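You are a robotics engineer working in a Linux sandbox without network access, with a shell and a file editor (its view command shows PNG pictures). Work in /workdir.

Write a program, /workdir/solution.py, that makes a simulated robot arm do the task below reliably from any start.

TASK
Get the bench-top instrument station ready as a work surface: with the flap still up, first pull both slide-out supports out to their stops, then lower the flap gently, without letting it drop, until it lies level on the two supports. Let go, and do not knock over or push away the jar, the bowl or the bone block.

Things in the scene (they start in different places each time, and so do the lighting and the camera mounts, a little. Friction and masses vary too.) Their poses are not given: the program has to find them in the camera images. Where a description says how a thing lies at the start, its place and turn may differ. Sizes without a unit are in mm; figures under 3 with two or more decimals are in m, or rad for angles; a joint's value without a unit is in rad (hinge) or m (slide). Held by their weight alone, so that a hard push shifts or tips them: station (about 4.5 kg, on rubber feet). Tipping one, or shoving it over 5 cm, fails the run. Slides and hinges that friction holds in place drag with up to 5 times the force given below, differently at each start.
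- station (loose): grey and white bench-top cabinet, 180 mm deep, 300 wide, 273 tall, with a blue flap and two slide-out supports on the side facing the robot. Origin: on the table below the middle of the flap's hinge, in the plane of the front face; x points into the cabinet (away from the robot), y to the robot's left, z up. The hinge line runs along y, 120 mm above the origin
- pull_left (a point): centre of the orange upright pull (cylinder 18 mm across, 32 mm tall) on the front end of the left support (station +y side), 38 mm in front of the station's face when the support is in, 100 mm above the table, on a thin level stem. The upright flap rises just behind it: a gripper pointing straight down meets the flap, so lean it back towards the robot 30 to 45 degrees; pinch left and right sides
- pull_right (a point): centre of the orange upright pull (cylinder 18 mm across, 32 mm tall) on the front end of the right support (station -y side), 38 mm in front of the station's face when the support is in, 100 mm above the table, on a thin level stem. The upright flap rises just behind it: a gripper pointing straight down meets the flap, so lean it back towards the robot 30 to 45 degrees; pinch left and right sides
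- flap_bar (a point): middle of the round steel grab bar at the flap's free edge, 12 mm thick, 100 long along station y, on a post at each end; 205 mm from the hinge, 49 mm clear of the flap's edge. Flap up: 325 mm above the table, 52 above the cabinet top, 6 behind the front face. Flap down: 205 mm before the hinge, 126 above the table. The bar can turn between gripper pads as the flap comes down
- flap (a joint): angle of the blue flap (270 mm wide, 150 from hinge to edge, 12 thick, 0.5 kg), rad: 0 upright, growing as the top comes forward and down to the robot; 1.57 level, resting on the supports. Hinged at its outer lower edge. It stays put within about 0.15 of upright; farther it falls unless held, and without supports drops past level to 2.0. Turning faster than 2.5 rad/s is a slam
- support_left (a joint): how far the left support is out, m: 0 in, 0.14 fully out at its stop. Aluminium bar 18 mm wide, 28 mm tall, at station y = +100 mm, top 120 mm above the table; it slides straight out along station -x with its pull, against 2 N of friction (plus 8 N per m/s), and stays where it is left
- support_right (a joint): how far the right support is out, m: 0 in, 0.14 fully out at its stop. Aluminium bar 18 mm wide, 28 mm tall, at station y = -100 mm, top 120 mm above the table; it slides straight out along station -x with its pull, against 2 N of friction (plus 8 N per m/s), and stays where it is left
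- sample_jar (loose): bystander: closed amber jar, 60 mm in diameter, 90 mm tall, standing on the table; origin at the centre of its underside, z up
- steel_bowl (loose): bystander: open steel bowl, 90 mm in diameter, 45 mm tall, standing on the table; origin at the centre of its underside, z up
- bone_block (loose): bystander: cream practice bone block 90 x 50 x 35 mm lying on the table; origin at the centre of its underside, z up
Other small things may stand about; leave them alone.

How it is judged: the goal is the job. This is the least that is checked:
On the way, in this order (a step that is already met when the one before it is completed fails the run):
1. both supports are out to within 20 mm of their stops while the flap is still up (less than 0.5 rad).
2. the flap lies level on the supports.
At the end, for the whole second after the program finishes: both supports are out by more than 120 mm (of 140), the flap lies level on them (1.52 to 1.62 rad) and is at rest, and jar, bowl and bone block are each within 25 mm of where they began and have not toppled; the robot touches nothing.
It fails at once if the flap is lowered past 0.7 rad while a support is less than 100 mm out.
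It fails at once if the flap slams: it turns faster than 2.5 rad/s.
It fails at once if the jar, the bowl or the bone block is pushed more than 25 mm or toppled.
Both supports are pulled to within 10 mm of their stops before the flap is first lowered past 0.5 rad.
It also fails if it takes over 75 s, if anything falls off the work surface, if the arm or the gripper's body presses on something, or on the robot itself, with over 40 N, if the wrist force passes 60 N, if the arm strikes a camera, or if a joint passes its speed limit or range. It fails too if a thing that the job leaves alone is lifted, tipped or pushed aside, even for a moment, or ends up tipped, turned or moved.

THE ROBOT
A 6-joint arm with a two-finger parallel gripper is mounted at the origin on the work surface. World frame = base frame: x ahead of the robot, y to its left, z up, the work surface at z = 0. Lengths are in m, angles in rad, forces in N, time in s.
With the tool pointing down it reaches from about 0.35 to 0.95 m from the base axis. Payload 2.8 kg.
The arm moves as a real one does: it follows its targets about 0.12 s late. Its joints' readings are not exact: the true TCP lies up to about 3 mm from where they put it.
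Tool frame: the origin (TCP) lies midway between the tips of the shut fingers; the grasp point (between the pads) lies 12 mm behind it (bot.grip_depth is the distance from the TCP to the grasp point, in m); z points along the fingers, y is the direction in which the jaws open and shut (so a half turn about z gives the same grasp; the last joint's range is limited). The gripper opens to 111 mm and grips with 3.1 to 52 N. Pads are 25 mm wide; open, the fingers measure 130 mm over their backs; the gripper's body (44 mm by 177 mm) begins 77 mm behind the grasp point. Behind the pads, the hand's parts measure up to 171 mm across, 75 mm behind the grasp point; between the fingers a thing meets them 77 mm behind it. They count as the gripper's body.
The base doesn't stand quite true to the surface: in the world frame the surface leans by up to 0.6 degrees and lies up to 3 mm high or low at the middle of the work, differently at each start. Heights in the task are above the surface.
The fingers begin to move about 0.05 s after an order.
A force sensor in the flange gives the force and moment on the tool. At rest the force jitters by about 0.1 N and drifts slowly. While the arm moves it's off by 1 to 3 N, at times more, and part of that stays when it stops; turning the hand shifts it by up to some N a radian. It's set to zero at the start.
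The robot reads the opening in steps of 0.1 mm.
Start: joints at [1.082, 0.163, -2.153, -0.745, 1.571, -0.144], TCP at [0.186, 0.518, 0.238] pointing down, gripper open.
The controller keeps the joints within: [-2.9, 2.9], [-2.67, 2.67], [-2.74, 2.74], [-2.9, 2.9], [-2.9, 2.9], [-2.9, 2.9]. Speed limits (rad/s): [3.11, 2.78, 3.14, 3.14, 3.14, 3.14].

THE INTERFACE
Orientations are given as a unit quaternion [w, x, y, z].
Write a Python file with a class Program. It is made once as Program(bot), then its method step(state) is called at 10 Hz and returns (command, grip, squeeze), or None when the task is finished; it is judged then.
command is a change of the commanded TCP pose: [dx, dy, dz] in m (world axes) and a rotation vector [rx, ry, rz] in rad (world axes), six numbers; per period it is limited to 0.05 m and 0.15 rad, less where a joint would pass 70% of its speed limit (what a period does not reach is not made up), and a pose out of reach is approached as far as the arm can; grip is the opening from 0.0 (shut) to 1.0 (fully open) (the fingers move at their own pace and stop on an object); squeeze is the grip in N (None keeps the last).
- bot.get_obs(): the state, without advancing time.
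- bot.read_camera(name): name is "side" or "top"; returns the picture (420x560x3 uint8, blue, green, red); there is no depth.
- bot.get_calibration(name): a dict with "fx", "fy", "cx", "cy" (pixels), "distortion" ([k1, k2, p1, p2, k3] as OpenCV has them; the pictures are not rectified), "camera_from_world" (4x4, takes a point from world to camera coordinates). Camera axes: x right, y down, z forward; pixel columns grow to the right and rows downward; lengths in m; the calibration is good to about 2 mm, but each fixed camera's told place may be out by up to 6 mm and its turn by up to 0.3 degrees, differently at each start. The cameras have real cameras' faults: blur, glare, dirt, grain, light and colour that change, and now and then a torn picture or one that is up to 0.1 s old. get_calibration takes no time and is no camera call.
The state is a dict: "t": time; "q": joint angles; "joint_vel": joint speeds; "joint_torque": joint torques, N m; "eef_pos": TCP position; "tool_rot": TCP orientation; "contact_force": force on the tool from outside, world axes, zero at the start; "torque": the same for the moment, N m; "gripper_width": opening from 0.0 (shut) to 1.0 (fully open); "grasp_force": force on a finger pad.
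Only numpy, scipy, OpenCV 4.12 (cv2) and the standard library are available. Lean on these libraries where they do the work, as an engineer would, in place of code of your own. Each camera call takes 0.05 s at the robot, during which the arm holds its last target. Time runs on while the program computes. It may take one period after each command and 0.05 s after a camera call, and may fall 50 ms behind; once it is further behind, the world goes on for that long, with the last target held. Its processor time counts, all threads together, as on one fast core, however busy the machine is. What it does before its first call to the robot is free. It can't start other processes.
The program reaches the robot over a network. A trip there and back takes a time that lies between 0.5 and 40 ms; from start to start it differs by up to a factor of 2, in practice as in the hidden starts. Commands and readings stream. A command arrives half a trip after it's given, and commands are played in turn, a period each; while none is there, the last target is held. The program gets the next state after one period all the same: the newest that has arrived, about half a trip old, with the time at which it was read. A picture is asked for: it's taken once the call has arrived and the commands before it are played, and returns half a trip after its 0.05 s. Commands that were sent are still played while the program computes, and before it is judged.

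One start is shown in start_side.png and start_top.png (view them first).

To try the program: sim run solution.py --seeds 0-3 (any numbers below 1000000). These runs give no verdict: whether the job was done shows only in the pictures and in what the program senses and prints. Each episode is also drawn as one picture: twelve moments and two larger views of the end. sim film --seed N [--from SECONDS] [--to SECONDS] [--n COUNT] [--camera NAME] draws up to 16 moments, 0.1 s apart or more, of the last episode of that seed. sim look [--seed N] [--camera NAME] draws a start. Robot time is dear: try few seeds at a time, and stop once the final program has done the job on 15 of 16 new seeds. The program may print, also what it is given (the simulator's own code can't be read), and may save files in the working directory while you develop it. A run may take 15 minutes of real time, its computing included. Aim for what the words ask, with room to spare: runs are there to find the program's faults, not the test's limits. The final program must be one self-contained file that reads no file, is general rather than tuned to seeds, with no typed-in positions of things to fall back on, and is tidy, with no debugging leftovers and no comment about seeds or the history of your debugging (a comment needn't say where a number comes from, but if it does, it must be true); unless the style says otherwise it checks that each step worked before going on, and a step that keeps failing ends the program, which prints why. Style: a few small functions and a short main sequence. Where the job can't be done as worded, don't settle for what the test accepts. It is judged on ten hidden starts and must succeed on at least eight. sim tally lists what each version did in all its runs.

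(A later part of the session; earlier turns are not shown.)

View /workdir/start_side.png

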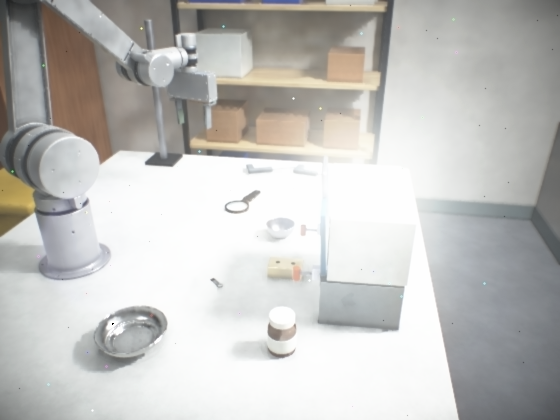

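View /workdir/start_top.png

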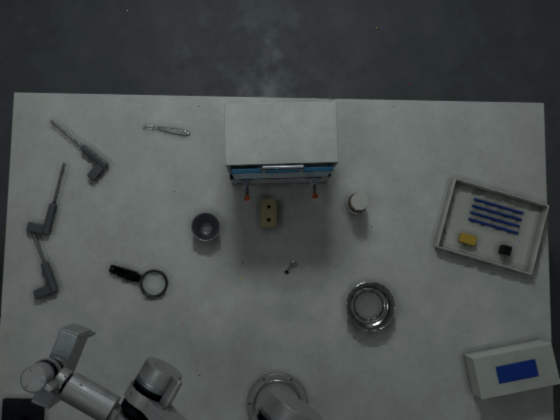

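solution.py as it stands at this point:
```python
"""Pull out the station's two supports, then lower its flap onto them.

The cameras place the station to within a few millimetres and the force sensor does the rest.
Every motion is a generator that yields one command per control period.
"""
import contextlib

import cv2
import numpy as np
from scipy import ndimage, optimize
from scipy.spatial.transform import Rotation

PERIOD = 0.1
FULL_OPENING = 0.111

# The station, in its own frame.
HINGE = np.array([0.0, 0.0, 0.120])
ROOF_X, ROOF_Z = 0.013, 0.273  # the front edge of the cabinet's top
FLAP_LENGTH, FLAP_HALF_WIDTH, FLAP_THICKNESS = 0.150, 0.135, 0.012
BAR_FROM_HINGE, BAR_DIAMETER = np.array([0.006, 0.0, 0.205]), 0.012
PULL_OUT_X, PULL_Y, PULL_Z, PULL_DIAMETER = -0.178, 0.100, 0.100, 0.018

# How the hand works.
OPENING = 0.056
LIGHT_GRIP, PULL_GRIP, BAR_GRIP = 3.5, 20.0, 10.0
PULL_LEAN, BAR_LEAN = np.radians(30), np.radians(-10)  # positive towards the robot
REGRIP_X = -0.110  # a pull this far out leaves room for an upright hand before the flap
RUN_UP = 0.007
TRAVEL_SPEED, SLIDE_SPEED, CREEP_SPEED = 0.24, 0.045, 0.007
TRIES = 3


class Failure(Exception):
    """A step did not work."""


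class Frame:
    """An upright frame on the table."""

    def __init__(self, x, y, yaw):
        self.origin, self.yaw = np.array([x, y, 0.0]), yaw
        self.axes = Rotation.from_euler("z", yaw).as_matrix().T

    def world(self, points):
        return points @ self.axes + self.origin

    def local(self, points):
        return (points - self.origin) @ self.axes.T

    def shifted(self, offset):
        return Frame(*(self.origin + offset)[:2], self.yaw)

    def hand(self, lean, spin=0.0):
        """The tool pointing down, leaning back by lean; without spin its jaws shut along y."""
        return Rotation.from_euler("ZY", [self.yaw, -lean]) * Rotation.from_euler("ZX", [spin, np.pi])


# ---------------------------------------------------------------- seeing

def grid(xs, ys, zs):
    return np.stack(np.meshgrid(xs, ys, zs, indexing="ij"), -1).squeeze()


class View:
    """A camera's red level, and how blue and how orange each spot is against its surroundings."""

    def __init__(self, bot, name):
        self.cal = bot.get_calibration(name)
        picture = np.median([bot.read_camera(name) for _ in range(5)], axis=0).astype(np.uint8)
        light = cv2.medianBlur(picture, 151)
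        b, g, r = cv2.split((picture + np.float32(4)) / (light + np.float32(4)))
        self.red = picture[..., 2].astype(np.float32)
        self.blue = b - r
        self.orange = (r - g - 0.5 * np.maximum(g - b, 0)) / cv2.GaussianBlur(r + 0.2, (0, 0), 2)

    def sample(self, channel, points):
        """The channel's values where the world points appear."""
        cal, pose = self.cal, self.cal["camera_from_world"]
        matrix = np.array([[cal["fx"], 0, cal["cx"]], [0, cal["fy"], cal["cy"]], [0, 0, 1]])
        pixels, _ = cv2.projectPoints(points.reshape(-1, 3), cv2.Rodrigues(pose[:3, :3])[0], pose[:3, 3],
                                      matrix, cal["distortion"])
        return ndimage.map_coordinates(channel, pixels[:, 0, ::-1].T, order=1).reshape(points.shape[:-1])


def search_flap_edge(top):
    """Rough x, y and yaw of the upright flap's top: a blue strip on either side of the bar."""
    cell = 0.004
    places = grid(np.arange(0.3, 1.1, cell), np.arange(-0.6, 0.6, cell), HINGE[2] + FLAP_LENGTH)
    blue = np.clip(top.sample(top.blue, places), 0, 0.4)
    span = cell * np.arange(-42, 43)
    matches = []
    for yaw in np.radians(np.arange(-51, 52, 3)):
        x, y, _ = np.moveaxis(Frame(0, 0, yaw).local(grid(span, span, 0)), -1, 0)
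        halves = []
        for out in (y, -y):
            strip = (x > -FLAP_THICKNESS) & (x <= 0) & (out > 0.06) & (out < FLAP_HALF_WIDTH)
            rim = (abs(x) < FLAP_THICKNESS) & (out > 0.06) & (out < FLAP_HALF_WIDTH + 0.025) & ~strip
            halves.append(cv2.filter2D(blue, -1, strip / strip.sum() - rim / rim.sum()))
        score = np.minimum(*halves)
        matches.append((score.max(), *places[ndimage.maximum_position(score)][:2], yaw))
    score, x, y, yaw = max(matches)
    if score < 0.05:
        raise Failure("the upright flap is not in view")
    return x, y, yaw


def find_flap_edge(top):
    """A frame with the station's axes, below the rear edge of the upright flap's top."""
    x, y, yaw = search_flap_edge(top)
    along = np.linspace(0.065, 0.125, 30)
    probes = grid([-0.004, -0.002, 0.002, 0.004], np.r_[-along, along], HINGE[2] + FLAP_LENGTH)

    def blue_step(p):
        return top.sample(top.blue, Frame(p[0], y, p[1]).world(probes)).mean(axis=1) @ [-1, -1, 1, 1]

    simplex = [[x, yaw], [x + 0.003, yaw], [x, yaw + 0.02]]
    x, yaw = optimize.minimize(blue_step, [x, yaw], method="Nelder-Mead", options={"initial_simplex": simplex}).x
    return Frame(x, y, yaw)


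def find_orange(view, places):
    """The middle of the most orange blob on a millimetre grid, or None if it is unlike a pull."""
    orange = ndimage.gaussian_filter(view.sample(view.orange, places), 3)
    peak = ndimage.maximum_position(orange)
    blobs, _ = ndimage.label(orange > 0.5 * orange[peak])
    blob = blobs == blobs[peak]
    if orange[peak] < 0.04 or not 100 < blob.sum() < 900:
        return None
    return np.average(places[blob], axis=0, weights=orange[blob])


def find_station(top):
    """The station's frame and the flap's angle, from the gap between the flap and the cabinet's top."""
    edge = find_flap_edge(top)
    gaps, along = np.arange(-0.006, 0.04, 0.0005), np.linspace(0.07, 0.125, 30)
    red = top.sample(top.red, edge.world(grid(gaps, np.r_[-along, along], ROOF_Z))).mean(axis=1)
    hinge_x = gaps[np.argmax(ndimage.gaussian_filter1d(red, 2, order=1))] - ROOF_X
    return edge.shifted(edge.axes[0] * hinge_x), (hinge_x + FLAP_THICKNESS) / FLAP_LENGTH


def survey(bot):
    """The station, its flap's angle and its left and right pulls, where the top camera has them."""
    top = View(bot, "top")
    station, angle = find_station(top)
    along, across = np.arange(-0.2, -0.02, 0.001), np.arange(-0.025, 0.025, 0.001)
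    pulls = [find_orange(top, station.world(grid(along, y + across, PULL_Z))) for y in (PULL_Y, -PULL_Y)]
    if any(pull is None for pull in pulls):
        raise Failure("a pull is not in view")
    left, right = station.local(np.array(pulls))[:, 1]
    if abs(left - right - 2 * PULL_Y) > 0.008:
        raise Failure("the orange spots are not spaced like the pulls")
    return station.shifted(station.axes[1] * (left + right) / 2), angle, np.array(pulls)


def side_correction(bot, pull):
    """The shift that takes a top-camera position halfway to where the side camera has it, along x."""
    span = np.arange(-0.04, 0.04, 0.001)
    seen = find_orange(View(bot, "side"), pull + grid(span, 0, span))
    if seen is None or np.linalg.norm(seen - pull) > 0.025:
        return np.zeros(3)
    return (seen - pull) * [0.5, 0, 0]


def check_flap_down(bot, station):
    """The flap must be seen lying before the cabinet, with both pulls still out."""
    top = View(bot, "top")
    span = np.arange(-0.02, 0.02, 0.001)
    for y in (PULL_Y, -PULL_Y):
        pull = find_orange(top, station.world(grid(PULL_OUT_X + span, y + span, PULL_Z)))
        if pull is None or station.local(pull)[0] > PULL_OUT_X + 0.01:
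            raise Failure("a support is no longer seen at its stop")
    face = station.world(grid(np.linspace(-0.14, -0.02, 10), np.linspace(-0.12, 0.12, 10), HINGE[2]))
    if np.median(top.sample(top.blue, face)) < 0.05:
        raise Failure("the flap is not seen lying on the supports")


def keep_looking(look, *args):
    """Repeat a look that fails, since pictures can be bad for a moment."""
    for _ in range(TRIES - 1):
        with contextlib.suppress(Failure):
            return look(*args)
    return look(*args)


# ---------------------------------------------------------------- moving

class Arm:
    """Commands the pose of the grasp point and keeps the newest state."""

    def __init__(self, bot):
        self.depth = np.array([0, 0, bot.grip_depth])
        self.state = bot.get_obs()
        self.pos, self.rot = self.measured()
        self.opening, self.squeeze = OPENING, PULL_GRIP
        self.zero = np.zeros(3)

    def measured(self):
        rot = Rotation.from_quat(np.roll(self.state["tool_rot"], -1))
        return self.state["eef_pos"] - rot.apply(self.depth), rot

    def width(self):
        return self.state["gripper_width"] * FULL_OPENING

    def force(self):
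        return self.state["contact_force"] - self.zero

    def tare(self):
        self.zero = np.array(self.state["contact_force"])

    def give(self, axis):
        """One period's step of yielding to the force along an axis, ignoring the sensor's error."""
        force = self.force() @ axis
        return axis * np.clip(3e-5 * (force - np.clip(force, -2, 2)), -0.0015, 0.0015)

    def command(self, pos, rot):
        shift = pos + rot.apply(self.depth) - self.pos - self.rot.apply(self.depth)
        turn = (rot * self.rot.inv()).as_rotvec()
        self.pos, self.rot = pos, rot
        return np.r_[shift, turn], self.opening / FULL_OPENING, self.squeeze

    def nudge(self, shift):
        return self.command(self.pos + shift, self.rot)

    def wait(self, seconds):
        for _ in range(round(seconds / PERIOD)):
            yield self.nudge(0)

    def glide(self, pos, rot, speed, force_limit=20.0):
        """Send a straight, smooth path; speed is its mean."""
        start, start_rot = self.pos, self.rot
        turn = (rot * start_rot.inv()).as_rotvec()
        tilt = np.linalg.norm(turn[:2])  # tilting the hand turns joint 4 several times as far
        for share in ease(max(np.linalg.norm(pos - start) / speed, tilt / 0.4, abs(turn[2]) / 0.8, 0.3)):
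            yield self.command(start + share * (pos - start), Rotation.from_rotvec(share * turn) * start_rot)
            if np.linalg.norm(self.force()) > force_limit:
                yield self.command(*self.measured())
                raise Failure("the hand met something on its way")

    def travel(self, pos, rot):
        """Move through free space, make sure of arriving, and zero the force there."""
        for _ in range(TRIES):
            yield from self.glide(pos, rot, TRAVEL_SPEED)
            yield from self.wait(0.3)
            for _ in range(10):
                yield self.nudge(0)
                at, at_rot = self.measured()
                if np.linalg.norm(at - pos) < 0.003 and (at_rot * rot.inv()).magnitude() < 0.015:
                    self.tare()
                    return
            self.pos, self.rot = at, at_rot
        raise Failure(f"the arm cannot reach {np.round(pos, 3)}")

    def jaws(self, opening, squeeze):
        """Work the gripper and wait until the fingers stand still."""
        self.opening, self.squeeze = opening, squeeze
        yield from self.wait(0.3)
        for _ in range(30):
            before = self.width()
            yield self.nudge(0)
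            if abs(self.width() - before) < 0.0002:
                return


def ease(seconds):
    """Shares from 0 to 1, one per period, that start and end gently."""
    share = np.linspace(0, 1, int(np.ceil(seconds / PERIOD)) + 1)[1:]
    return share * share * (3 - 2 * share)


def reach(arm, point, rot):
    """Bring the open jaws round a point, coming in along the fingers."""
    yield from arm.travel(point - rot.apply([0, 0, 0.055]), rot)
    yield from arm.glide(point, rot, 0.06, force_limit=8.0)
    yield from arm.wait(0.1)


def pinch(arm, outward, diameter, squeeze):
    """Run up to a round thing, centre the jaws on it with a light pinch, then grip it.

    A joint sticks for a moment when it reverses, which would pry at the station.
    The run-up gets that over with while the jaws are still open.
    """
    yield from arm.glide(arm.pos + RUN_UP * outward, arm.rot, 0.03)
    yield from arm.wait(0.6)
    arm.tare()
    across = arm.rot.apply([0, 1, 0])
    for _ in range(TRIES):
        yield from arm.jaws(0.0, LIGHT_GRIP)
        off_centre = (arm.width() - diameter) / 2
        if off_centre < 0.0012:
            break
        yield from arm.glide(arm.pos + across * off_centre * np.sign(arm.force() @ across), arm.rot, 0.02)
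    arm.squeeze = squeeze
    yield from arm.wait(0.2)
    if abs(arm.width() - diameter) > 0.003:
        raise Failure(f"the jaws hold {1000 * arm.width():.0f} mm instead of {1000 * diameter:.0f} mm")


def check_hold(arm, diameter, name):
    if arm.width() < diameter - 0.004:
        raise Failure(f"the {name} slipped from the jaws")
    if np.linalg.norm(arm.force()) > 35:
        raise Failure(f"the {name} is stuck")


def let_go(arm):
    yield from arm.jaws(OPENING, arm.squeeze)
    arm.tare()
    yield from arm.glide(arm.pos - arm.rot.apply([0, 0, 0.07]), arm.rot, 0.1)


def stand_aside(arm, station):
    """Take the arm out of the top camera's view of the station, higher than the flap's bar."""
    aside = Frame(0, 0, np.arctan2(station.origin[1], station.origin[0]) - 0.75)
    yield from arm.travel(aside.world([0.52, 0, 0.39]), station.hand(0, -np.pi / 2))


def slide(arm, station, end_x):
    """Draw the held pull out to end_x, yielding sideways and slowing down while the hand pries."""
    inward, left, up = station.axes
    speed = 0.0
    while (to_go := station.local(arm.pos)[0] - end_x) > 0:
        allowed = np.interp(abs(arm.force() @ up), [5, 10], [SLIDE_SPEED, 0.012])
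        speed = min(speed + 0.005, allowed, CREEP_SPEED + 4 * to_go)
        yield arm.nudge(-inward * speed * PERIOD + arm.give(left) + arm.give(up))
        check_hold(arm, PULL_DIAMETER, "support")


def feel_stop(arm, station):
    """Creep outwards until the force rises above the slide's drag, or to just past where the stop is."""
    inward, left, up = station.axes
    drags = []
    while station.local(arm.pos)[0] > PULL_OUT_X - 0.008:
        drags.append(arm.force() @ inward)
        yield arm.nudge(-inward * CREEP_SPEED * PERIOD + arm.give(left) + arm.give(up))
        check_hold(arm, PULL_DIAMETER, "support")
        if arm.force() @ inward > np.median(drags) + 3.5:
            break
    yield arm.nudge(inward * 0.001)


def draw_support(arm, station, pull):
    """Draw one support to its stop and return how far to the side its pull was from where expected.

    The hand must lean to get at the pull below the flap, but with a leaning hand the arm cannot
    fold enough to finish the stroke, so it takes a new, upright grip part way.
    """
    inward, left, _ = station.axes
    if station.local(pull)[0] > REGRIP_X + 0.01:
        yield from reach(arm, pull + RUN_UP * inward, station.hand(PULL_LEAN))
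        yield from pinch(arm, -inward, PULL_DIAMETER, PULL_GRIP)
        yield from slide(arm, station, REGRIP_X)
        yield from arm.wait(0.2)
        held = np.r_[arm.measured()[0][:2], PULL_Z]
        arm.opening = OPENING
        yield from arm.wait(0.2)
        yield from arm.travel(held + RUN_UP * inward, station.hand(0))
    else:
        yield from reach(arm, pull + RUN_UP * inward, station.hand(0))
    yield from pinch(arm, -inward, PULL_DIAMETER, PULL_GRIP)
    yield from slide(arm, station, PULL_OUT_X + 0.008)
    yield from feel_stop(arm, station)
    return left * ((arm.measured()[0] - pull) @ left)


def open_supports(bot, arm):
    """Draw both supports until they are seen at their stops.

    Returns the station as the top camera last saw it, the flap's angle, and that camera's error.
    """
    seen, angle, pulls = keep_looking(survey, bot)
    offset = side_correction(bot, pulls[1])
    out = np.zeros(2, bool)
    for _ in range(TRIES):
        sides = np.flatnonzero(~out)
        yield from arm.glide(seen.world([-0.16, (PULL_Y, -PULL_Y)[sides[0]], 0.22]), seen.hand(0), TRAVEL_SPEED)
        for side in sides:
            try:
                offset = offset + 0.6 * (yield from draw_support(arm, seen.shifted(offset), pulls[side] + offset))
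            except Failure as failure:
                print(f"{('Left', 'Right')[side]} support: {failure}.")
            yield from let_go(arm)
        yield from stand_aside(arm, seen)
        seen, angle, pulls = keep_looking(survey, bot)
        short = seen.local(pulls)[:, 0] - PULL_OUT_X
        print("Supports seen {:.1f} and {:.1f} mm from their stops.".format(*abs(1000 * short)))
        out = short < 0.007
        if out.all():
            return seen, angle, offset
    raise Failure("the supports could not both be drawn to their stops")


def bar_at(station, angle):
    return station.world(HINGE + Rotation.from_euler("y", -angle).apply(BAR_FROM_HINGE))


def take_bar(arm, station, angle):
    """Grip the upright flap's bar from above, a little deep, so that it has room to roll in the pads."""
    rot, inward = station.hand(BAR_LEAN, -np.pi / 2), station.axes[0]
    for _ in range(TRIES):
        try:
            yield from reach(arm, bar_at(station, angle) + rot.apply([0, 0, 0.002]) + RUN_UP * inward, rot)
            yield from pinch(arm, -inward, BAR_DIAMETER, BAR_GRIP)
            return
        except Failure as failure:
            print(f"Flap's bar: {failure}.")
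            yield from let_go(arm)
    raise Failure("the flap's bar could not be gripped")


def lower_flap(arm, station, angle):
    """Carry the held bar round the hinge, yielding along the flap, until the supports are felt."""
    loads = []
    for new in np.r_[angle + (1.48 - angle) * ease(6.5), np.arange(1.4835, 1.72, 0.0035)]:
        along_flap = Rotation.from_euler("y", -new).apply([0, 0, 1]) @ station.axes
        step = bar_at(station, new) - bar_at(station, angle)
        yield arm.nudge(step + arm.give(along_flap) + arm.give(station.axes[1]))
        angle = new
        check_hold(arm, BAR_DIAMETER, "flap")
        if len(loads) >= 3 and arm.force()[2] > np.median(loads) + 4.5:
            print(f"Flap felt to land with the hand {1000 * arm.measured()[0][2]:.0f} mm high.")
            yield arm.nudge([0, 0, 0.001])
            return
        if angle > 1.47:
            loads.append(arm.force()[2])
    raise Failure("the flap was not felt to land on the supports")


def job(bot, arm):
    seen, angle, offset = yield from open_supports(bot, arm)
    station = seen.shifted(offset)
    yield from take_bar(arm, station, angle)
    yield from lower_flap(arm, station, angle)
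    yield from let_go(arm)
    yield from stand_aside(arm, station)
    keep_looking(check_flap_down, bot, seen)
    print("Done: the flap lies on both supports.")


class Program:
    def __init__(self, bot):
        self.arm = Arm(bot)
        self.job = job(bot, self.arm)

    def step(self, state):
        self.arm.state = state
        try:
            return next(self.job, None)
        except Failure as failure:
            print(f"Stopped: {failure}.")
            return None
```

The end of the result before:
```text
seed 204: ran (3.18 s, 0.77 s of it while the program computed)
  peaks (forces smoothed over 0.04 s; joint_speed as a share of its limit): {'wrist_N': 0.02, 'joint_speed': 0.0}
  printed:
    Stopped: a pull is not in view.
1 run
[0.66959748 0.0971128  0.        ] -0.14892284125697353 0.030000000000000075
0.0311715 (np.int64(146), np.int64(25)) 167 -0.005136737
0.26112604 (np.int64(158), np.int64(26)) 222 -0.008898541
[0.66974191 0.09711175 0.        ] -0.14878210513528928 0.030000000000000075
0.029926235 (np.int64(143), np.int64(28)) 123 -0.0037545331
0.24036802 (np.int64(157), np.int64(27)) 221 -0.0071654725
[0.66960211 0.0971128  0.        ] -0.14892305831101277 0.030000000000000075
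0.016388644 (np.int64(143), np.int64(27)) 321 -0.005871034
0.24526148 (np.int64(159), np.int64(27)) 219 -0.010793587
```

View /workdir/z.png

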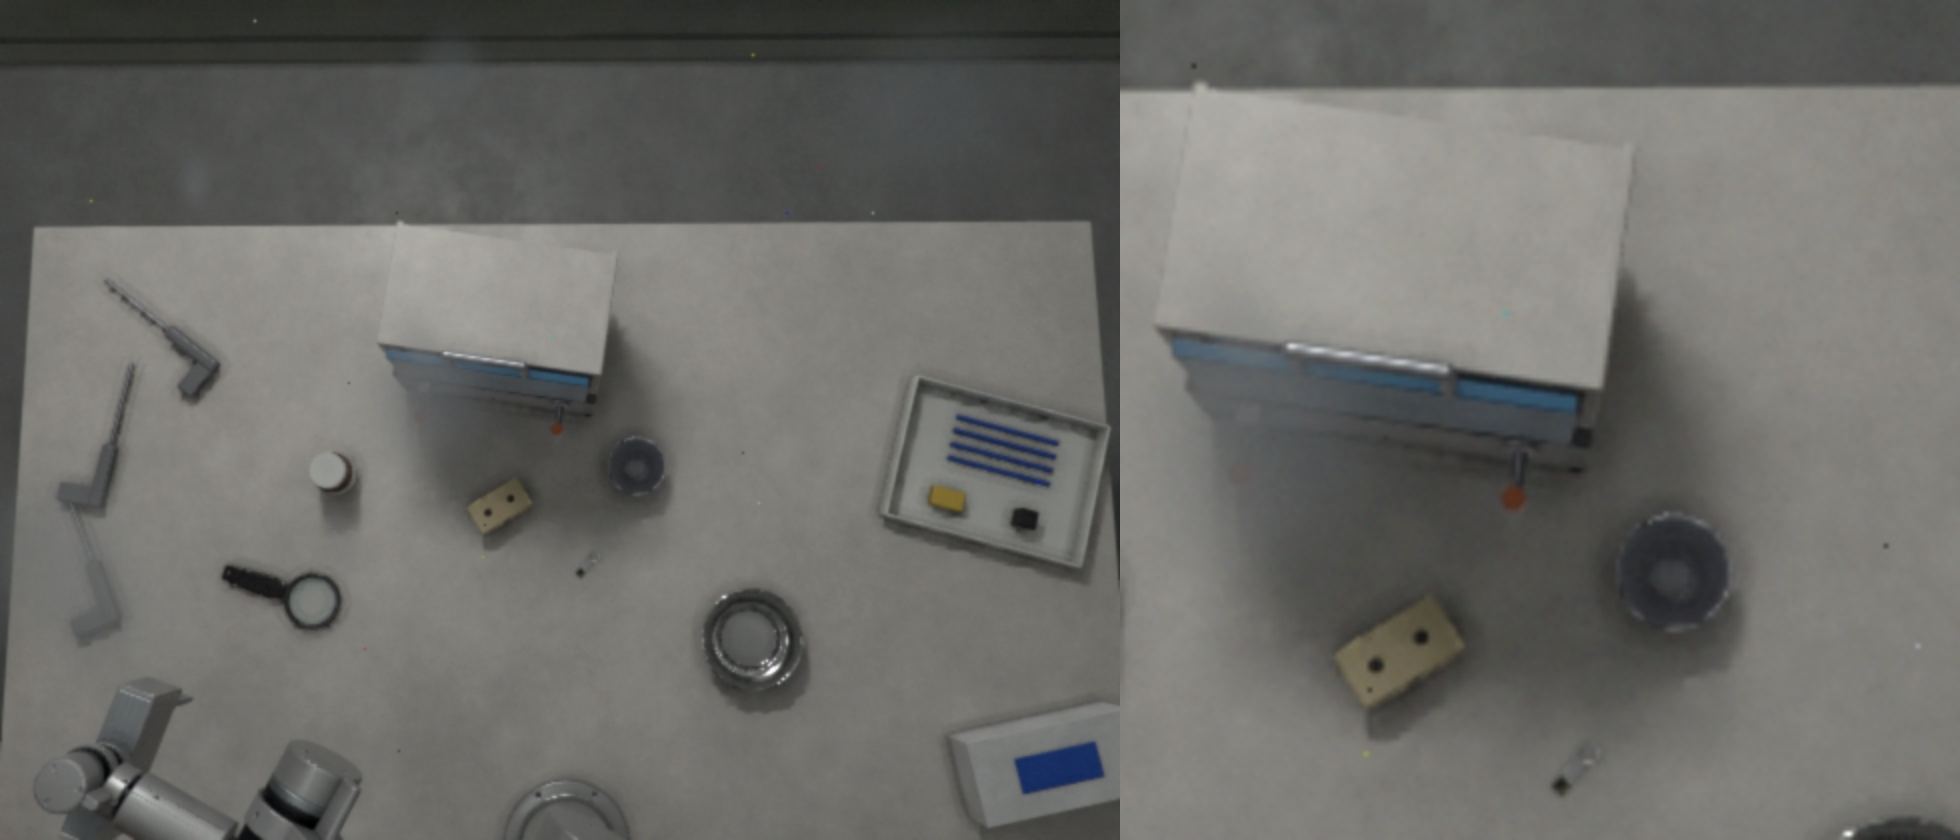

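```bash
cd /workdir; cp solution.py v_prev.py; python3 - <<'E'
s=open('solution.py').read()
def rep(a,b):
    global s
    assert s.count(a)==1,a; s=s.replace(a,b)
def between(a,b,new):
    global s
    i=s.index(a); j=s.index(b,i); s=s[:i]+new+s[j:]
rep("import ndimage, optimize","import ndimage, optimize, stats")
between("    def __init__(self, bot, name):","        self.blue =",'''    def __init__(self, bot, name, frames=5):
        self.cal = bot.get_calibration(name)
        picture = stats.trim_mean([bot.read_camera(name) for _ in range(frames)], 0.2).astype(np.float32)
        light = cv2.medianBlur(picture.round().astype(np.uint8), 151).astype(np.float32)
        b, g, r = cv2.split((picture + 4) / (cv2.blur(light, (31, 31)) + 4))
        self.red = picture[..., 2]
''')
between("def find_orange","def find_station",'''def orange_map(view, places):
    """How orange a millimetre grid of places is, smoothed, above its usual level."""
    orange = ndimage.gaussian_filter(view.sample(view.orange, places), 3.5)
    return orange - np.median(orange)


def blob_middle(places, orange, peak):
    blobs, _ = ndimage.label(orange > 0.5 * orange[peak])
    blob = blobs == blobs[peak]
    return np.average(places[blob], axis=0, weights=orange[blob])


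def find_pull(top, station, y):
    """The pull on the slide at y: a spot more orange than all round it. NaN if it is lost in the grain."""
    places = station.world(grid(np.arange(-0.21, -0.01, 0.001), y + np.arange(-0.04, 0.04, 0.001), PULL_Z))
    orange = orange_map(top, places)
    ring = cv2.circle(np.zeros((33, 33), np.uint8), (16, 16), 16, 1)
    spot = orange - np.maximum(cv2.dilate(orange, ring, borderValue=1.0), 0)
    peak = ndimage.maximum_position(spot)
    grain = stats.median_abs_deviation(orange - ndimage.gaussian_filter(orange, 10), axis=None, scale="normal")
    if spot[peak] < max(4 * grain, 0.01):
        return np.full(3, np.nan)
    return blob_middle(places, spot, peak)


''')
between("def survey","# ---------------------------------------------------------------- moving",'''def survey(bot, needed, frames):
    """The station, its flap's angle and its left and right pulls, where the top camera has them.

    One of the pulls may be hidden, by dirt on the lens for instance, unless it is marked as needed.
    """
    top = View(bot, "top", frames)
    station, angle = find_station(top)
    pulls = np.array([find_pull(top, station, y) for y in PULL_YS])
    aside = station.local(pulls)[:, 1] - PULL_YS
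    hidden = np.isnan(aside)
    if hidden.all() or np.any(hidden & needed):
        raise Failure("a pull is not in view")
    if np.ptp(aside) > 0.008:
        raise Failure("the orange spots are not spaced like the pulls")
    return station.shifted(station.axes[1] * np.nanmean(aside)), angle, pulls


def side_correction(bot, pull):
    """The shift that takes a top-camera position halfway to where the side camera has it, along x."""
    span = np.arange(-0.04, 0.04, 0.001)
    places = pull + grid(span, 0, span)
    orange = orange_map(View(bot, "side"), places)
    if orange.max() > 0.04:
        difference = blob_middle(places, orange, ndimage.maximum_position(orange)) - pull
        if np.linalg.norm(difference) < 0.02:
            return difference * [0.5, 0, 0]
    return np.zeros(3)


def check_flap_down(bot, station, frames):
    """The flap must be seen lying before the cabinet, and no pull short of its stop."""
    top = View(bot, "top", frames)
    face = station.world(grid(np.linspace(-0.14, -0.02, 10), np.linspace(-0.12, 0.12, 10), HINGE[2]))
    if np.median(top.sample(top.blue, face)) < 0.05:
        raise Failure("the flap is not seen lying on the supports")
    if any(station.local(find_pull(top, station, y))[0] > PULL_OUT_X + 0.01 for y in PULL_YS):
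        raise Failure("a support has slid back from its stop")


def keep_looking(look, *args):
    """Repeat a look that fails, averaging more pictures each time."""
    for frames in (5, 15):
        with contextlib.suppress(Failure):
            return look(*args, frames)
    return look(*args, 30)


''')
rep("PULL_OUT_X, PULL_Y, PULL_Z, PULL_DIAMETER = -0.178, 0.100, 0.100, 0.018","PULL_OUT_X, PULL_Z, PULL_DIAMETER = -0.178, 0.100, 0.018\nPULL_YS = (0.100, -0.100)  # left, right")
rep("(PULL_Y, -PULL_Y)[sides[0]]","PULL_YS[sides[0]]")
rep('''"""Creep outwards until the force rises above the slide's drag, or to just past where the stop is."""''','''"""Creep outwards to just past where the stop should be; True once the force rises above the drag."""''')
rep('''            break
    yield arm.nudge(inward * 0.001)
''','''            yield arm.nudge(inward * 0.001)
            return True
    return False
''')
rep("Draw one support to its stop and return how far to the side its pull was from where expected.","Draw one support out and return whether its stop was felt.")
rep("    inward, left, _ = station.axes\n","    inward = station.axes[0]\n")
rep('''    yield from feel_stop(arm, station)
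    return left * ((arm.measured()[0] - pull) @ left)
''','''    return (yield from feel_stop(arm, station))
''')
rep("until they are seen at their stops.","until they are seen at their stops, or felt there if the pull is hidden.")
rep('''keep_looking(survey, bot)
    offset''','''keep_looking(survey, bot, [True, True])
    offset''')
rep("    out = np.zeros(2, bool)\n","    out, felt = np.zeros((2, 2), bool)\n")
rep('''                offset = offset + 0.6 * (yield from draw_support(arm, seen.shifted(offset), pulls[side] + offset))
''','''                felt[side] = yield from draw_support(arm, seen.shifted(offset), pulls[side] + offset)
                miss = (arm.measured()[0] - pulls[side] - offset) @ seen.axes[1]
                offset = offset + 0.6 * miss * seen.axes[1]
''')
rep("keep_looking(survey, bot)\n","keep_looking(survey, bot, ~felt)\n")
rep("out = short < 0.007","out = np.where(np.isnan(short), felt, short < 0.007)")
rep('''print("Supports seen {:.1f} and {:.1f} mm from their stops.".format(*abs(1000 * short)))''','''print(f"Supports: stops felt {felt}, seen {np.round(1000 * short, 1)} mm short of them.")''')
rep("if score < 0.05:","if score < 0.02:")
open('solution.py','w').write(s)
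E
cat > stress.py <<'E'
import pickle,sys,collections,numpy as np,cv2,time
from multiprocessing import Pool
import solution as S
cv2.setNumThreads(1)
def load(k):
    if isinstance(k,int): d=pickle.load(open(f'data/s{k}.pkl','rb')); return d
    L=pickle.load(open(f'logs/s{k[0]}.pkl','rb')); t=[im for n,im in L['ims'] if n=='top']
    return dict(top=t[k[1]:k[2]],top_cal=L['top_cal'])
class B:
    def __init__(s,d,sm=None): s.d=d;s.i=-1;s.sm=sm
    def read_camera(s,n):
        s.i+=1; im=s.d[n][s.i%len(s.d[n])]
        if s.sm is None: return im
        a,g,sd=s.sm
        return np.clip(im*(1-a)+a*g+np.sqrt(1-(1-a)**2)*sd*cv2.GaussianBlur(np.random.randn(420,560,3).astype('f4'),(0,0),.6)*2+.5,0,255).astype('u1')
    def get_calibration(s,n): return s.d[n+'_cal']
def run(k):
    d=load(k); st,a,p=S.keep_looking(S.survey,B(d),[True,True]); rng=np.random.default_rng(hash(k)%999)
    out=[]; txt=f'{k} {(st.origin[:2]*1e3).round(1)} {a:.3f} {(st.local(p)[:,:2]*1e3).round(1).ravel()}'
    if 'side' in d: txt+=' side %.1f'%(S.side_correction(B(d),p[1])[0]*1e3)
    if k==(204,0,15): return txt,out
    c=d['top_cal'];T=c['camera_from_world']
    df=d['top'][0].astype('f4')-d['top'][1]; sd=np.std((df[...,2]-df[...,1])[230:260,100:200])/2
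    for name,pt in (('L',p[0]),('R',p[1]),('fl',st.world([0,.1,.27])),('fr',st.world([0,-.1,.27]))):
        x=T[:3,:3]@pt+T[:3,3]; u,v=c['fx']*x[0]/x[2]+c['cx']+rng.normal()*3,c['fy']*x[1]/x[2]+c['cy']+rng.normal()*3
        Y,X=np.mgrid[:420,:560]; al=(.88*np.exp(-((X-u)**2+(Y-v)**2)/2/25**2))[...,None].astype('f4')
        b=B(d,(al,np.median(d['top'][0][150:300],axis=(0,1))*.8*np.array([1.04,1,.98]),sd))
        try:
            s2,a2,p2=S.keep_looking(S.survey,b,[True,True])
            e=(np.abs(s2.origin-st.origin).max()*1e3,np.degrees(abs(s2.yaw-st.yaw)),np.abs(p2-p).max()*1e3)
            r='ok' if e[0]<3.5 and e[1]<1 and e[2]<4 else 'WRONG'
            if r!='ok': txt+=f'\n    {name} WRONG {np.round(e,1)}'
        except S.Failure as f: r='fail'; txt+=f'\n    {name} {f} sd {sd:.1f}'
        out.append(r)
    return txt,out
if __name__=='__main__':
    ks=list(range(16))+[(s,5,10) for s in(0,1,2,12,13,103)]+[(204,0,15)]
    C=collections.Counter()
    for t,o in Pool(4).map(run,ks): print(t); C.update(o)
    print(C)
    for s in(0,1,2,12,13,103):
        st=S.survey(B(load((s,5,10))),[True,True],5)[0]; top=S.View(B(load((s,10,15))),'top')
        print(s,[(st.local(S.find_pull(top,st,y))*1e3).round(1) for y in S.PULL_YS]); S.check_flap_down(B(load((s,10,15))),st,5)
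E
OMP_NUM_THREADS=1 python3 stress.py
```

```text
0 [699.9 -36.8] 0.067 [ -46.2  100.6  -50.7 -100.6] side -3.1
    fl a pull is not in view sd 0.4
    fr a pull is not in view sd 0.4
1 [653.2 177.1] 0.053 [ -43.3  100.3  -45.9 -100.3] side 2.8
    fl a pull is not in view sd 0.4
    fr a pull is not in view sd 0.4
2 [609.1 -95.3] 0.093 [ -49.4  100.4  -43.  -100.4] side -2.3
    fl a pull is not in view sd 1.1
    fr a pull is not in view sd 1.1
3 [619.5 -91.7] 0.083 [ -57.1  100.7  -45.1 -100.7] side 1.1
    fl a pull is not in view sd 0.5
    fr a pull is not in view sd 0.5
4 [6.847e+02 3.000e-01] 0.110 [ -42.3  100.4  -55.1 -100.4] side 0.0
    fl a pull is not in view sd 0.5
    fr a pull is not in view sd 0.5
5 [620.7  74.2] 0.067 [ -57.8  100.4  -40.  -100.4] side -1.5
    fl a pull is not in view sd 0.3
    fr a pull is not in view sd 0.3
6 [630.4 -41.2] 0.027 [ -63.6  100.5  -51.4 -100.5] side 1.5
    fl a pull is not in view sd 1.4
    fr a pull is not in view sd 1.4
7 [674.3  88.7] 0.100 [ -55.1  100.4  -65.9 -100.4] side -3.2
    fl a pull is not in view sd 0.4
    fr a pull is not in view sd 0.4
8 [646.2  88.7] 0.077 [ -57.   100.4  -57.4 -100.4] side -1.1
    fl a pull is not in view sd 0.4
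    fr a pull is not in view sd 0.4
9 [ 658.3 -102.5] 0.097 [ -47.7  100.4  -61.8 -100.4] side -5.8
    fl a pull is not in view sd 1.8
    fr a pull is not in view sd 1.8
10 [667.7 -13.8] 0.090 [ -42.3  100.5  -65.3 -100.5] side -0.3
    fl a pull is not in view sd 0.5
    fr a pull is not in view sd 0.5
11 [643.   -1.7] 0.063 [ -60.9  100.4  -53.  -100.4] side 3.1
    fl a pull is not in view sd 0.9
    fr a pull is not in view sd 0.9
12 [642.5  78.7] 0.117 [ -43.5  100.4  -41.9 -100.4] side -5.4
13 [696.5  33.9] 0.023 [ -63.2  100.9  -53.2 -100.9] side -5.3
    fl a pull is not in view sd 1.3
    fr a pull is not in view sd 1.3
14 [623.8 -70.4] 0.087 [ -67.2  100.8  -46.6 -100.8] side -1.2
    R a pull is not in view sd 0.6
    fl a pull is not in view sd 0.6
    fr a pull is not in view sd 0.6
15 [644.4 115.3] 0.033 [ -54.1  100.2  -66.2 -100.2] side -0.4
    fl a pull is not in view sd 0.4
    fr a pull is not in view sd 0.4
(0, 5, 10) [698.5 -35.9] 0.067 [-178.   101.  -178.3 -101. ]
    fl a pull is not in view sd 0.5
(1, 5, 10) [652.1 176.4] 0.053 [-178.   100.4 -177.7 -100.4]
    fl a pull is not in view sd 0.4
    fr a pull is not in view sd 0.4
(2, 5, 10) [607.9 -94. ] 0.093 [-178.5  100.4 -178.5 -100.4]
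    fl a pull is not in view sd 1.1
    fr a pull is not in view sd 1.1
(12, 5, 10) [641.9  79.3] 0.117 [-177.3  100.3 -177.  -100.3]
(13, 5, 10) [696.4  34.8] 0.023 [-179.4  101.  -179.2 -101. ]
    fl a pull is not in view sd 1.2
    fr a pull is not in view sd 1.2
(103, 5, 10) [646.3 -92.8] 0.013 [-174.6   99.9 -175.8  -99.9]
    fl a pull is not in view sd 0.3
    fr a pull is not in view sd 0.3
(204, 0, 15) [669.9  98.9] 0.030 [ -54.5  100.   -42.6 -100. ]
Counter({'ok': 48, 'fail': 40})
0 [array([-178.4,  101.2,  100. ]), array([-178.6, -101. ,  100. ])]
1 [array([-178.4,  100.7,  100. ]), array([-178.4, -100.2,  100. ])]
2 [array([-178.4,  100.4,  100. ]), array([-178.5, -100.8,  100. ])]
12 [array([-177.9,  100.7,  100. ]), array([-177.7, -100.2,  100. ])]
13 [array([-179.9,  100.6,  100. ]), array([-179.4, -100.7,  100. ])]
103 [array([-176. ,  100.1,  100. ]), array([-177.1,  -99.3,  100. ])]
```

```bash
cd /workdir; python3 - <<'E'
s=open('solution.py').read()
def rep(a,b):
    global s
    assert s.count(a)==1,a; s=s.replace(a,b)
rep('''    blue = np.clip(top.sample(top.blue, places), 0, 0.4)
''','''    blue = np.maximum(top.sample(top.blue, places), 0)
    blue /= ndimage.maximum_filter(blue, 9) + 0.04  # a part dimmed by glare or dirt still counts
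''')
rep("if score < 0.02:","if score < 0.08:")
open('solution.py','w').write(s)
E
sed -i 's/^    score, x, y, yaw = max(matches)/&; print("%.2f"%score,end=" ",file=__import__("sys").stderr,flush=True)/' solution.py
OMP_NUM_THREADS=1 python3 stress.py 2>sc.txt | head -70; sed -i 's/; print("%.2f"%score.*//' solution.py; tr ' ' '\n' <sc.txt | sort | uniq -c | tr -s ' \n' ' '
```

```text
0 [699.9 -36.8] 0.067 [ -46.2  100.6  -50.7 -100.6] side -3.1
1 [653.2 177.1] 0.053 [ -43.3  100.3  -45.9 -100.3] side 2.8
2 [609.1 -95.3] 0.093 [ -49.4  100.4  -43.  -100.4] side -2.3
3 [619.5 -91.7] 0.083 [ -57.1  100.7  -45.1 -100.7] side 1.1
4 [6.846e+02 4.000e-01] 0.110 [ -42.3  100.4  -55.1 -100.4] side 0.0
5 [620.7  74.2] 0.067 [ -57.8  100.4  -40.  -100.4] side -1.5
6 [630.4 -41.2] 0.027 [ -63.6  100.5  -51.4 -100.5] side 1.5
7 [674.3  88.7] 0.100 [ -55.1  100.4  -65.9 -100.4] side -3.2
8 [646.2  88.7] 0.077 [ -57.   100.4  -57.4 -100.4] side -1.1
9 [ 658.3 -102.5] 0.097 [ -47.7  100.4  -61.8 -100.4] side -5.8
10 [667.7 -13.8] 0.090 [ -42.3  100.5  -65.3 -100.5] side -0.3
11 [643.   -1.7] 0.063 [ -60.9  100.4  -53.  -100.4] side 3.1
12 [642.5  78.7] 0.117 [ -43.5  100.4  -41.9 -100.4] side -5.4
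13 [696.5  34. ] 0.023 [ -63.2  100.9  -53.2 -100.9] side -5.3
14 [623.8 -70.4] 0.087 [ -67.2  100.8  -46.6 -100.8] side -1.2
15 [644.4 115.3] 0.033 [ -54.1  100.2  -66.2 -100.2] side -0.4
(0, 5, 10) [698.5 -35.9] 0.067 [-178.   101.  -178.3 -101. ]
(1, 5, 10) [652.1 176.4] 0.053 [-178.   100.5 -177.8 -100.5]
(2, 5, 10) [607.9 -94. ] 0.093 [-178.5  100.4 -178.5 -100.4]
(12, 5, 10) [641.9  79.3] 0.117 [-177.3  100.3 -177.  -100.3]
(13, 5, 10) [696.4  34.9] 0.023 [-179.4  101.  -179.2 -101. ]
(103, 5, 10) [646.3 -92.8] 0.013 [-174.6   99.9 -175.8  -99.9]
(204, 0, 15) [669.9  98.9] 0.030 [ -54.5  100.   -42.6 -100. ]
Counter({'ok': 88})
0 [array([-178.4,  101.2,  100. ]), array([-178.6, -101. ,  100. ])]
1 [array([-178.5,  100.6,  100. ]), array([-178.4, -100.2,  100. ])]
2 [array([-178.4,  100.4,  100. ]), array([-178.5, -100.8,  100. ])]
12 [array([-177.9,  100.7,  100. ]), array([-177.7, -100.2,  100. ])]
13 [array([-179.7,  100.6,  100. ]), array([-179.4, -100.8,  100. ])]
103 [array([-176. ,  100.1,  100. ]), array([-177.1,  -99.3,  100. ])]
 1 0.29 1 0.31 5 0.32 5 0.33 7 0.34 4 0.35 6 0.36 4 0.37 4 0.38 4 0.39 4 0.41 1 0.45 1 0.47 1 0.49 2 0.52 4 0.53 1 0.54 4 0.55 4 0.56 5 0.57 6 0.58 6 0.59 10 0.60 7 0.61 1 0.62 2 0.63 2 0.64 1 0.65 5 0.66 4 0.68 1 0.71 4 0.72
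```

```bash
cd /workdir; grep -n "print\|__import__" solution.py; sim run solution.py --seeds 204 | grep -v drawn; sim run solution.py --seeds 300-307 | tee r1.txt | grep -v "drawn\|printed"
```

```text
402:                print(f"{('Left', 'Right')[side]} support: {failure}.")
407:        print(f"Supports: stops felt {felt}, seen {np.round(1000 * short, 1)} mm short of them.")
427:            print(f"Flap's bar: {failure}.")
442:            print(f"Flap felt to land with the hand {1000 * arm.measured()[0][2]:.0f} mm high.")
458:    print("Done: the flap lies on both supports.")
471:            print(f"Stopped: {failure}.")
seed 204: ran (60.93 s, 0.44 s of it while the program computed)
  peaks (forces smoothed over 0.04 s; joint_speed as a share of its limit): {'wrist_N': 21.06, 'joint_speed': 0.41}
  printed:
    Supports: stops felt [ True  True], seen [ 0.2 -0.1] mm short of them.
    Flap felt to land with the hand 116 mm high.
    Done: the flap lies on both supports.
1 run
seed 300: ran (58.88 s, 0.43 s of it while the program computed)
  peaks (forces smoothed over 0.04 s; joint_speed as a share of its limit): {'wrist_N': 18.17, 'joint_speed': 0.43}
    Supports: stops felt [ True  True], seen [1.2 1.4] mm short of them.
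    Flap felt to land with the hand 123 mm high.
    Done: the flap lies on both supports.
seed 301: ran (60.87 s, 0.47 s of it while the program computed)
  peaks (forces smoothed over 0.04 s; joint_speed as a share of its limit): {'wrist_N': 18.54, 'joint_speed': 0.44}
    Supports: stops felt [ True False], seen [-1.7 -1.9] mm short of them.
    Flap felt to land with the hand 127 mm high.
    Done: the flap lies on both supports.
seed 302: ran (58.17 s, 0.4 s of it while the program computed)
  peaks (forces smoothed over 0.04 s; joint_speed as a share of its limit): {'wrist_N': 19.41, 'joint_speed': 0.45}
    Supports: stops felt [ True  True], seen [2.4 2.5] mm short of them.
    Flap felt to land with the hand 117 mm high.
    Done: the flap lies on both supports.
seed 303: ran (58.23 s, 0.42 s of it while the program computed)
  peaks (forces smoothed over 0.04 s; joint_speed as a share of its limit): {'wrist_N': 23.88, 'joint_speed': 0.45}
    Supports: stops felt [ True  True], seen [0.4 0.4] mm short of them.
    Flap felt to land with the hand 119 mm high.
    Done: the flap lies on both supports.
seed 304: ran (59.36 s, 0.42 s of it while the program computed)
  peaks (forces smoothed over 0.04 s; joint_speed as a share of its limit): {'wrist_N': 23.03, 'joint_speed': 0.41}
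    Supports: stops felt [ True  True], seen [-0.7  0.3] mm short of them.
    Flap felt to land with the hand 119 mm high.
    Done: the flap lies on both supports.
seed 305: ran (58.14 s, 0.42 s of it while the program computed)
  peaks (forces smoothed over 0.04 s; joint_speed as a share of its limit): {'wrist_N': 16.16, 'joint_speed': 0.45}
    Supports: stops felt [ True  True], seen [ 0.2 -0.6] mm short of them.
    Flap felt to land with the hand 124 mm high.
    Done: the flap lies on both supports.
seed 306: ran (58.24 s, 0.47 s of it while the program computed)
  peaks (forces smoothed over 0.04 s; joint_speed as a share of its limit): {'wrist_N': 19.53, 'joint_speed': 0.55}
    Supports: stops felt [ True  True], seen [-1.  -0.5] mm short of them.
    Flap felt to land with the hand 123 mm high.
    Done: the flap lies on both supports.
seed 307: ran (59.53 s, 0.43 s of it while the program computed)
  peaks (forces smoothed over 0.04 s; joint_speed as a share of its limit): {'wrist_N': 20.05, 'joint_speed': 0.43}
    Supports: stops felt [ True  True], seen [0.  0.3] mm short of them.
    Flap felt to land with the hand 118 mm high.
    Done: the flap lies on both supports.
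8 run
```

```bash
cd /workdir; sim run solution.py --seeds 308-315 | tee r2.txt | grep -v "drawn\|printed"; sim tally | tail -4; python3 - <<'E'
import re,cv2,numpy as np
fs=re.findall(r'/workdir/pics/\S+png',open('r1.txt').read()+open('r2.txt').read())
t=[]
for f in fs:
    i=cv2.imread(f); t.append(np.hstack([i[:225,:300],i[450:675,900:],cv2.resize(i[740:1040,170:470],(225,225))]))
cv2.imwrite('z.png',np.vstack([np.hstack(t[2*r:2*r+2]) for r in range(len(t)//2)]))
E
```

View /workdir/z.png

```text
seed 308: ran (54.89 s, 0.42 s of it while the program computed)
  peaks (forces smoothed over 0.04 s; joint_speed as a share of its limit): {'wrist_N': 17.77, 'joint_speed': 0.49}
    Supports: stops felt [ True  True], seen [1.4 1.4] mm short of them.
    Flap felt to land with the hand 127 mm high.
    Done: the flap lies on both supports.
seed 309: ran (62.68 s, 0.38 s of it while the program computed)
  peaks (forces smoothed over 0.04 s; joint_speed as a share of its limit): {'wrist_N': 20.56, 'joint_speed': 0.44}
    Supports: stops felt [ True  True], seen [1.6 2.1] mm short of them.
    Flap felt to land with the hand 117 mm high.
    Done: the flap lies on both supports.
seed 310: ran (57.36 s, 0.43 s of it while the program computed)
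  peaks (forces smoothed over 0.04 s; joint_speed as a share of its limit): {'wrist_N': 20.98, 'joint_speed': 0.48}
    Supports: stops felt [ True  True], seen [-0.1 -0.5] mm short of them.
    Flap felt to land with the hand 118 mm high.
    Done: the flap lies on both supports.
seed 311: ran (57.72 s, 0.35 s of it while the program computed)
  peaks (forces smoothed over 0.04 s; joint_speed as a share of its limit): {'wrist_N': 17.33, 'joint_speed': 0.43}
    Supports: stops felt [ True  True], seen [0.4 0.3] mm short of them.
    Flap felt to land with the hand 119 mm high.
    Done: the flap lies on both supports.
seed 312: ran (57.89 s, 0.43 s of it while the program computed)
  peaks (forces smoothed over 0.04 s; joint_speed as a share of its limit): {'wrist_N': 17.01, 'joint_speed': 0.44}
    Supports: stops felt [ True  True], seen [0.1 0.4] mm short of them.
    Flap felt to land with the hand 126 mm high.
    Done: the flap lies on both supports.
seed 313: ran (57.04 s, 0.44 s of it while the program computed)
  peaks (forces smoothed over 0.04 s; joint_speed as a share of its limit): {'wrist_N': 19.4, 'joint_speed': 0.47}
    Supports: stops felt [ True  True], seen [1.7 2.2] mm short of them.
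    Flap felt to land with the hand 128 mm high.
    Done: the flap lies on both supports.
seed 314: ran (55.79 s, 0.42 s of it while the program computed)
  peaks (forces smoothed over 0.04 s; joint_speed as a share of its limit): {'wrist_N': 18.49, 'joint_speed': 0.47}
    Supports: stops felt [ True  True], seen [-0.2 -0.4] mm short of them.
    Flap felt to land with the hand 125 mm high.
    Done: the flap lies on both supports.
seed 315: ran (59.25 s, 0.45 s of it while the program computed)
  peaks (forces smoothed over 0.04 s; joint_speed as a share of its limit): {'wrist_N': 20.6, 'joint_speed': 0.47}
    Supports: stops felt [ True  True], seen [-1.3 -1.4] mm short of them.
    Flap felt to land with the hand 123 mm high.
    Done: the flap lies on both supports.
8 run
version 9, dbg.py: 1 runs, on seeds 103; peak wrist force 19 N, highest fall 0 mm, largest shift of a thing to be left alone 0 mm
version 10, solution.py: 8 runs, on seeds 200-207; peak wrist force 25 N, highest fall 0 mm, largest shift of a thing to be left alone 0 mm
version 11, dbg.py: 1 runs, on seeds 204; peak wrist force 0 N, highest fall 0 mm, largest shift of a thing to be left alone 0 mm
version 12, solution.py as it stands: 17 runs, on seeds 204,300-315; peak wrist force 24 N, highest fall 0 mm, largest shift of a thing to be left alone 0 mm
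```

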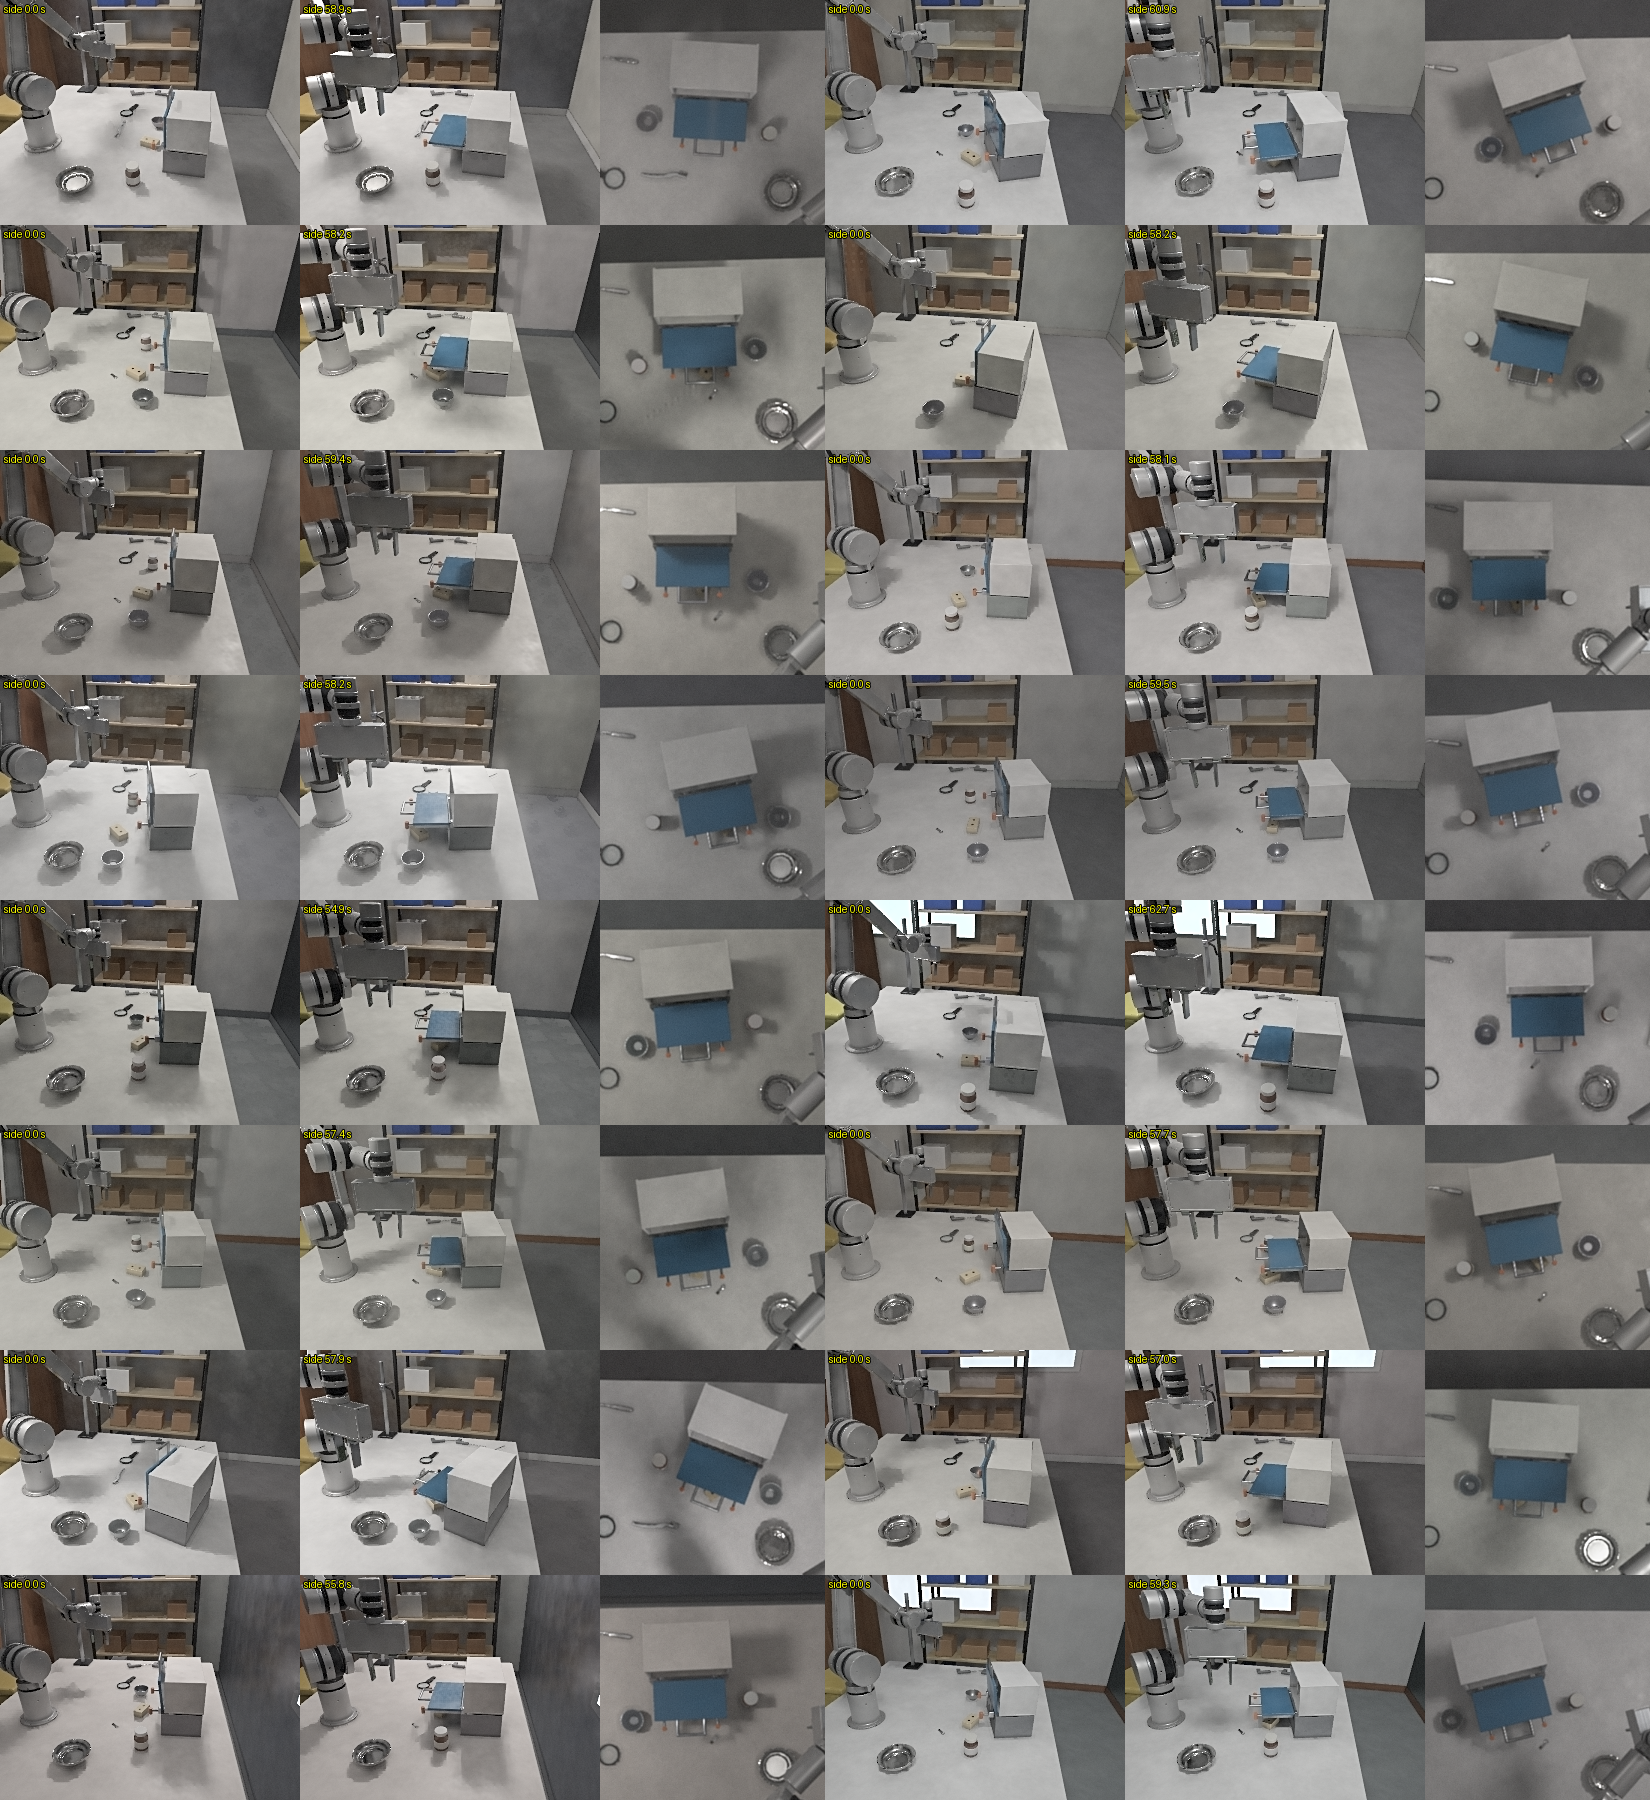

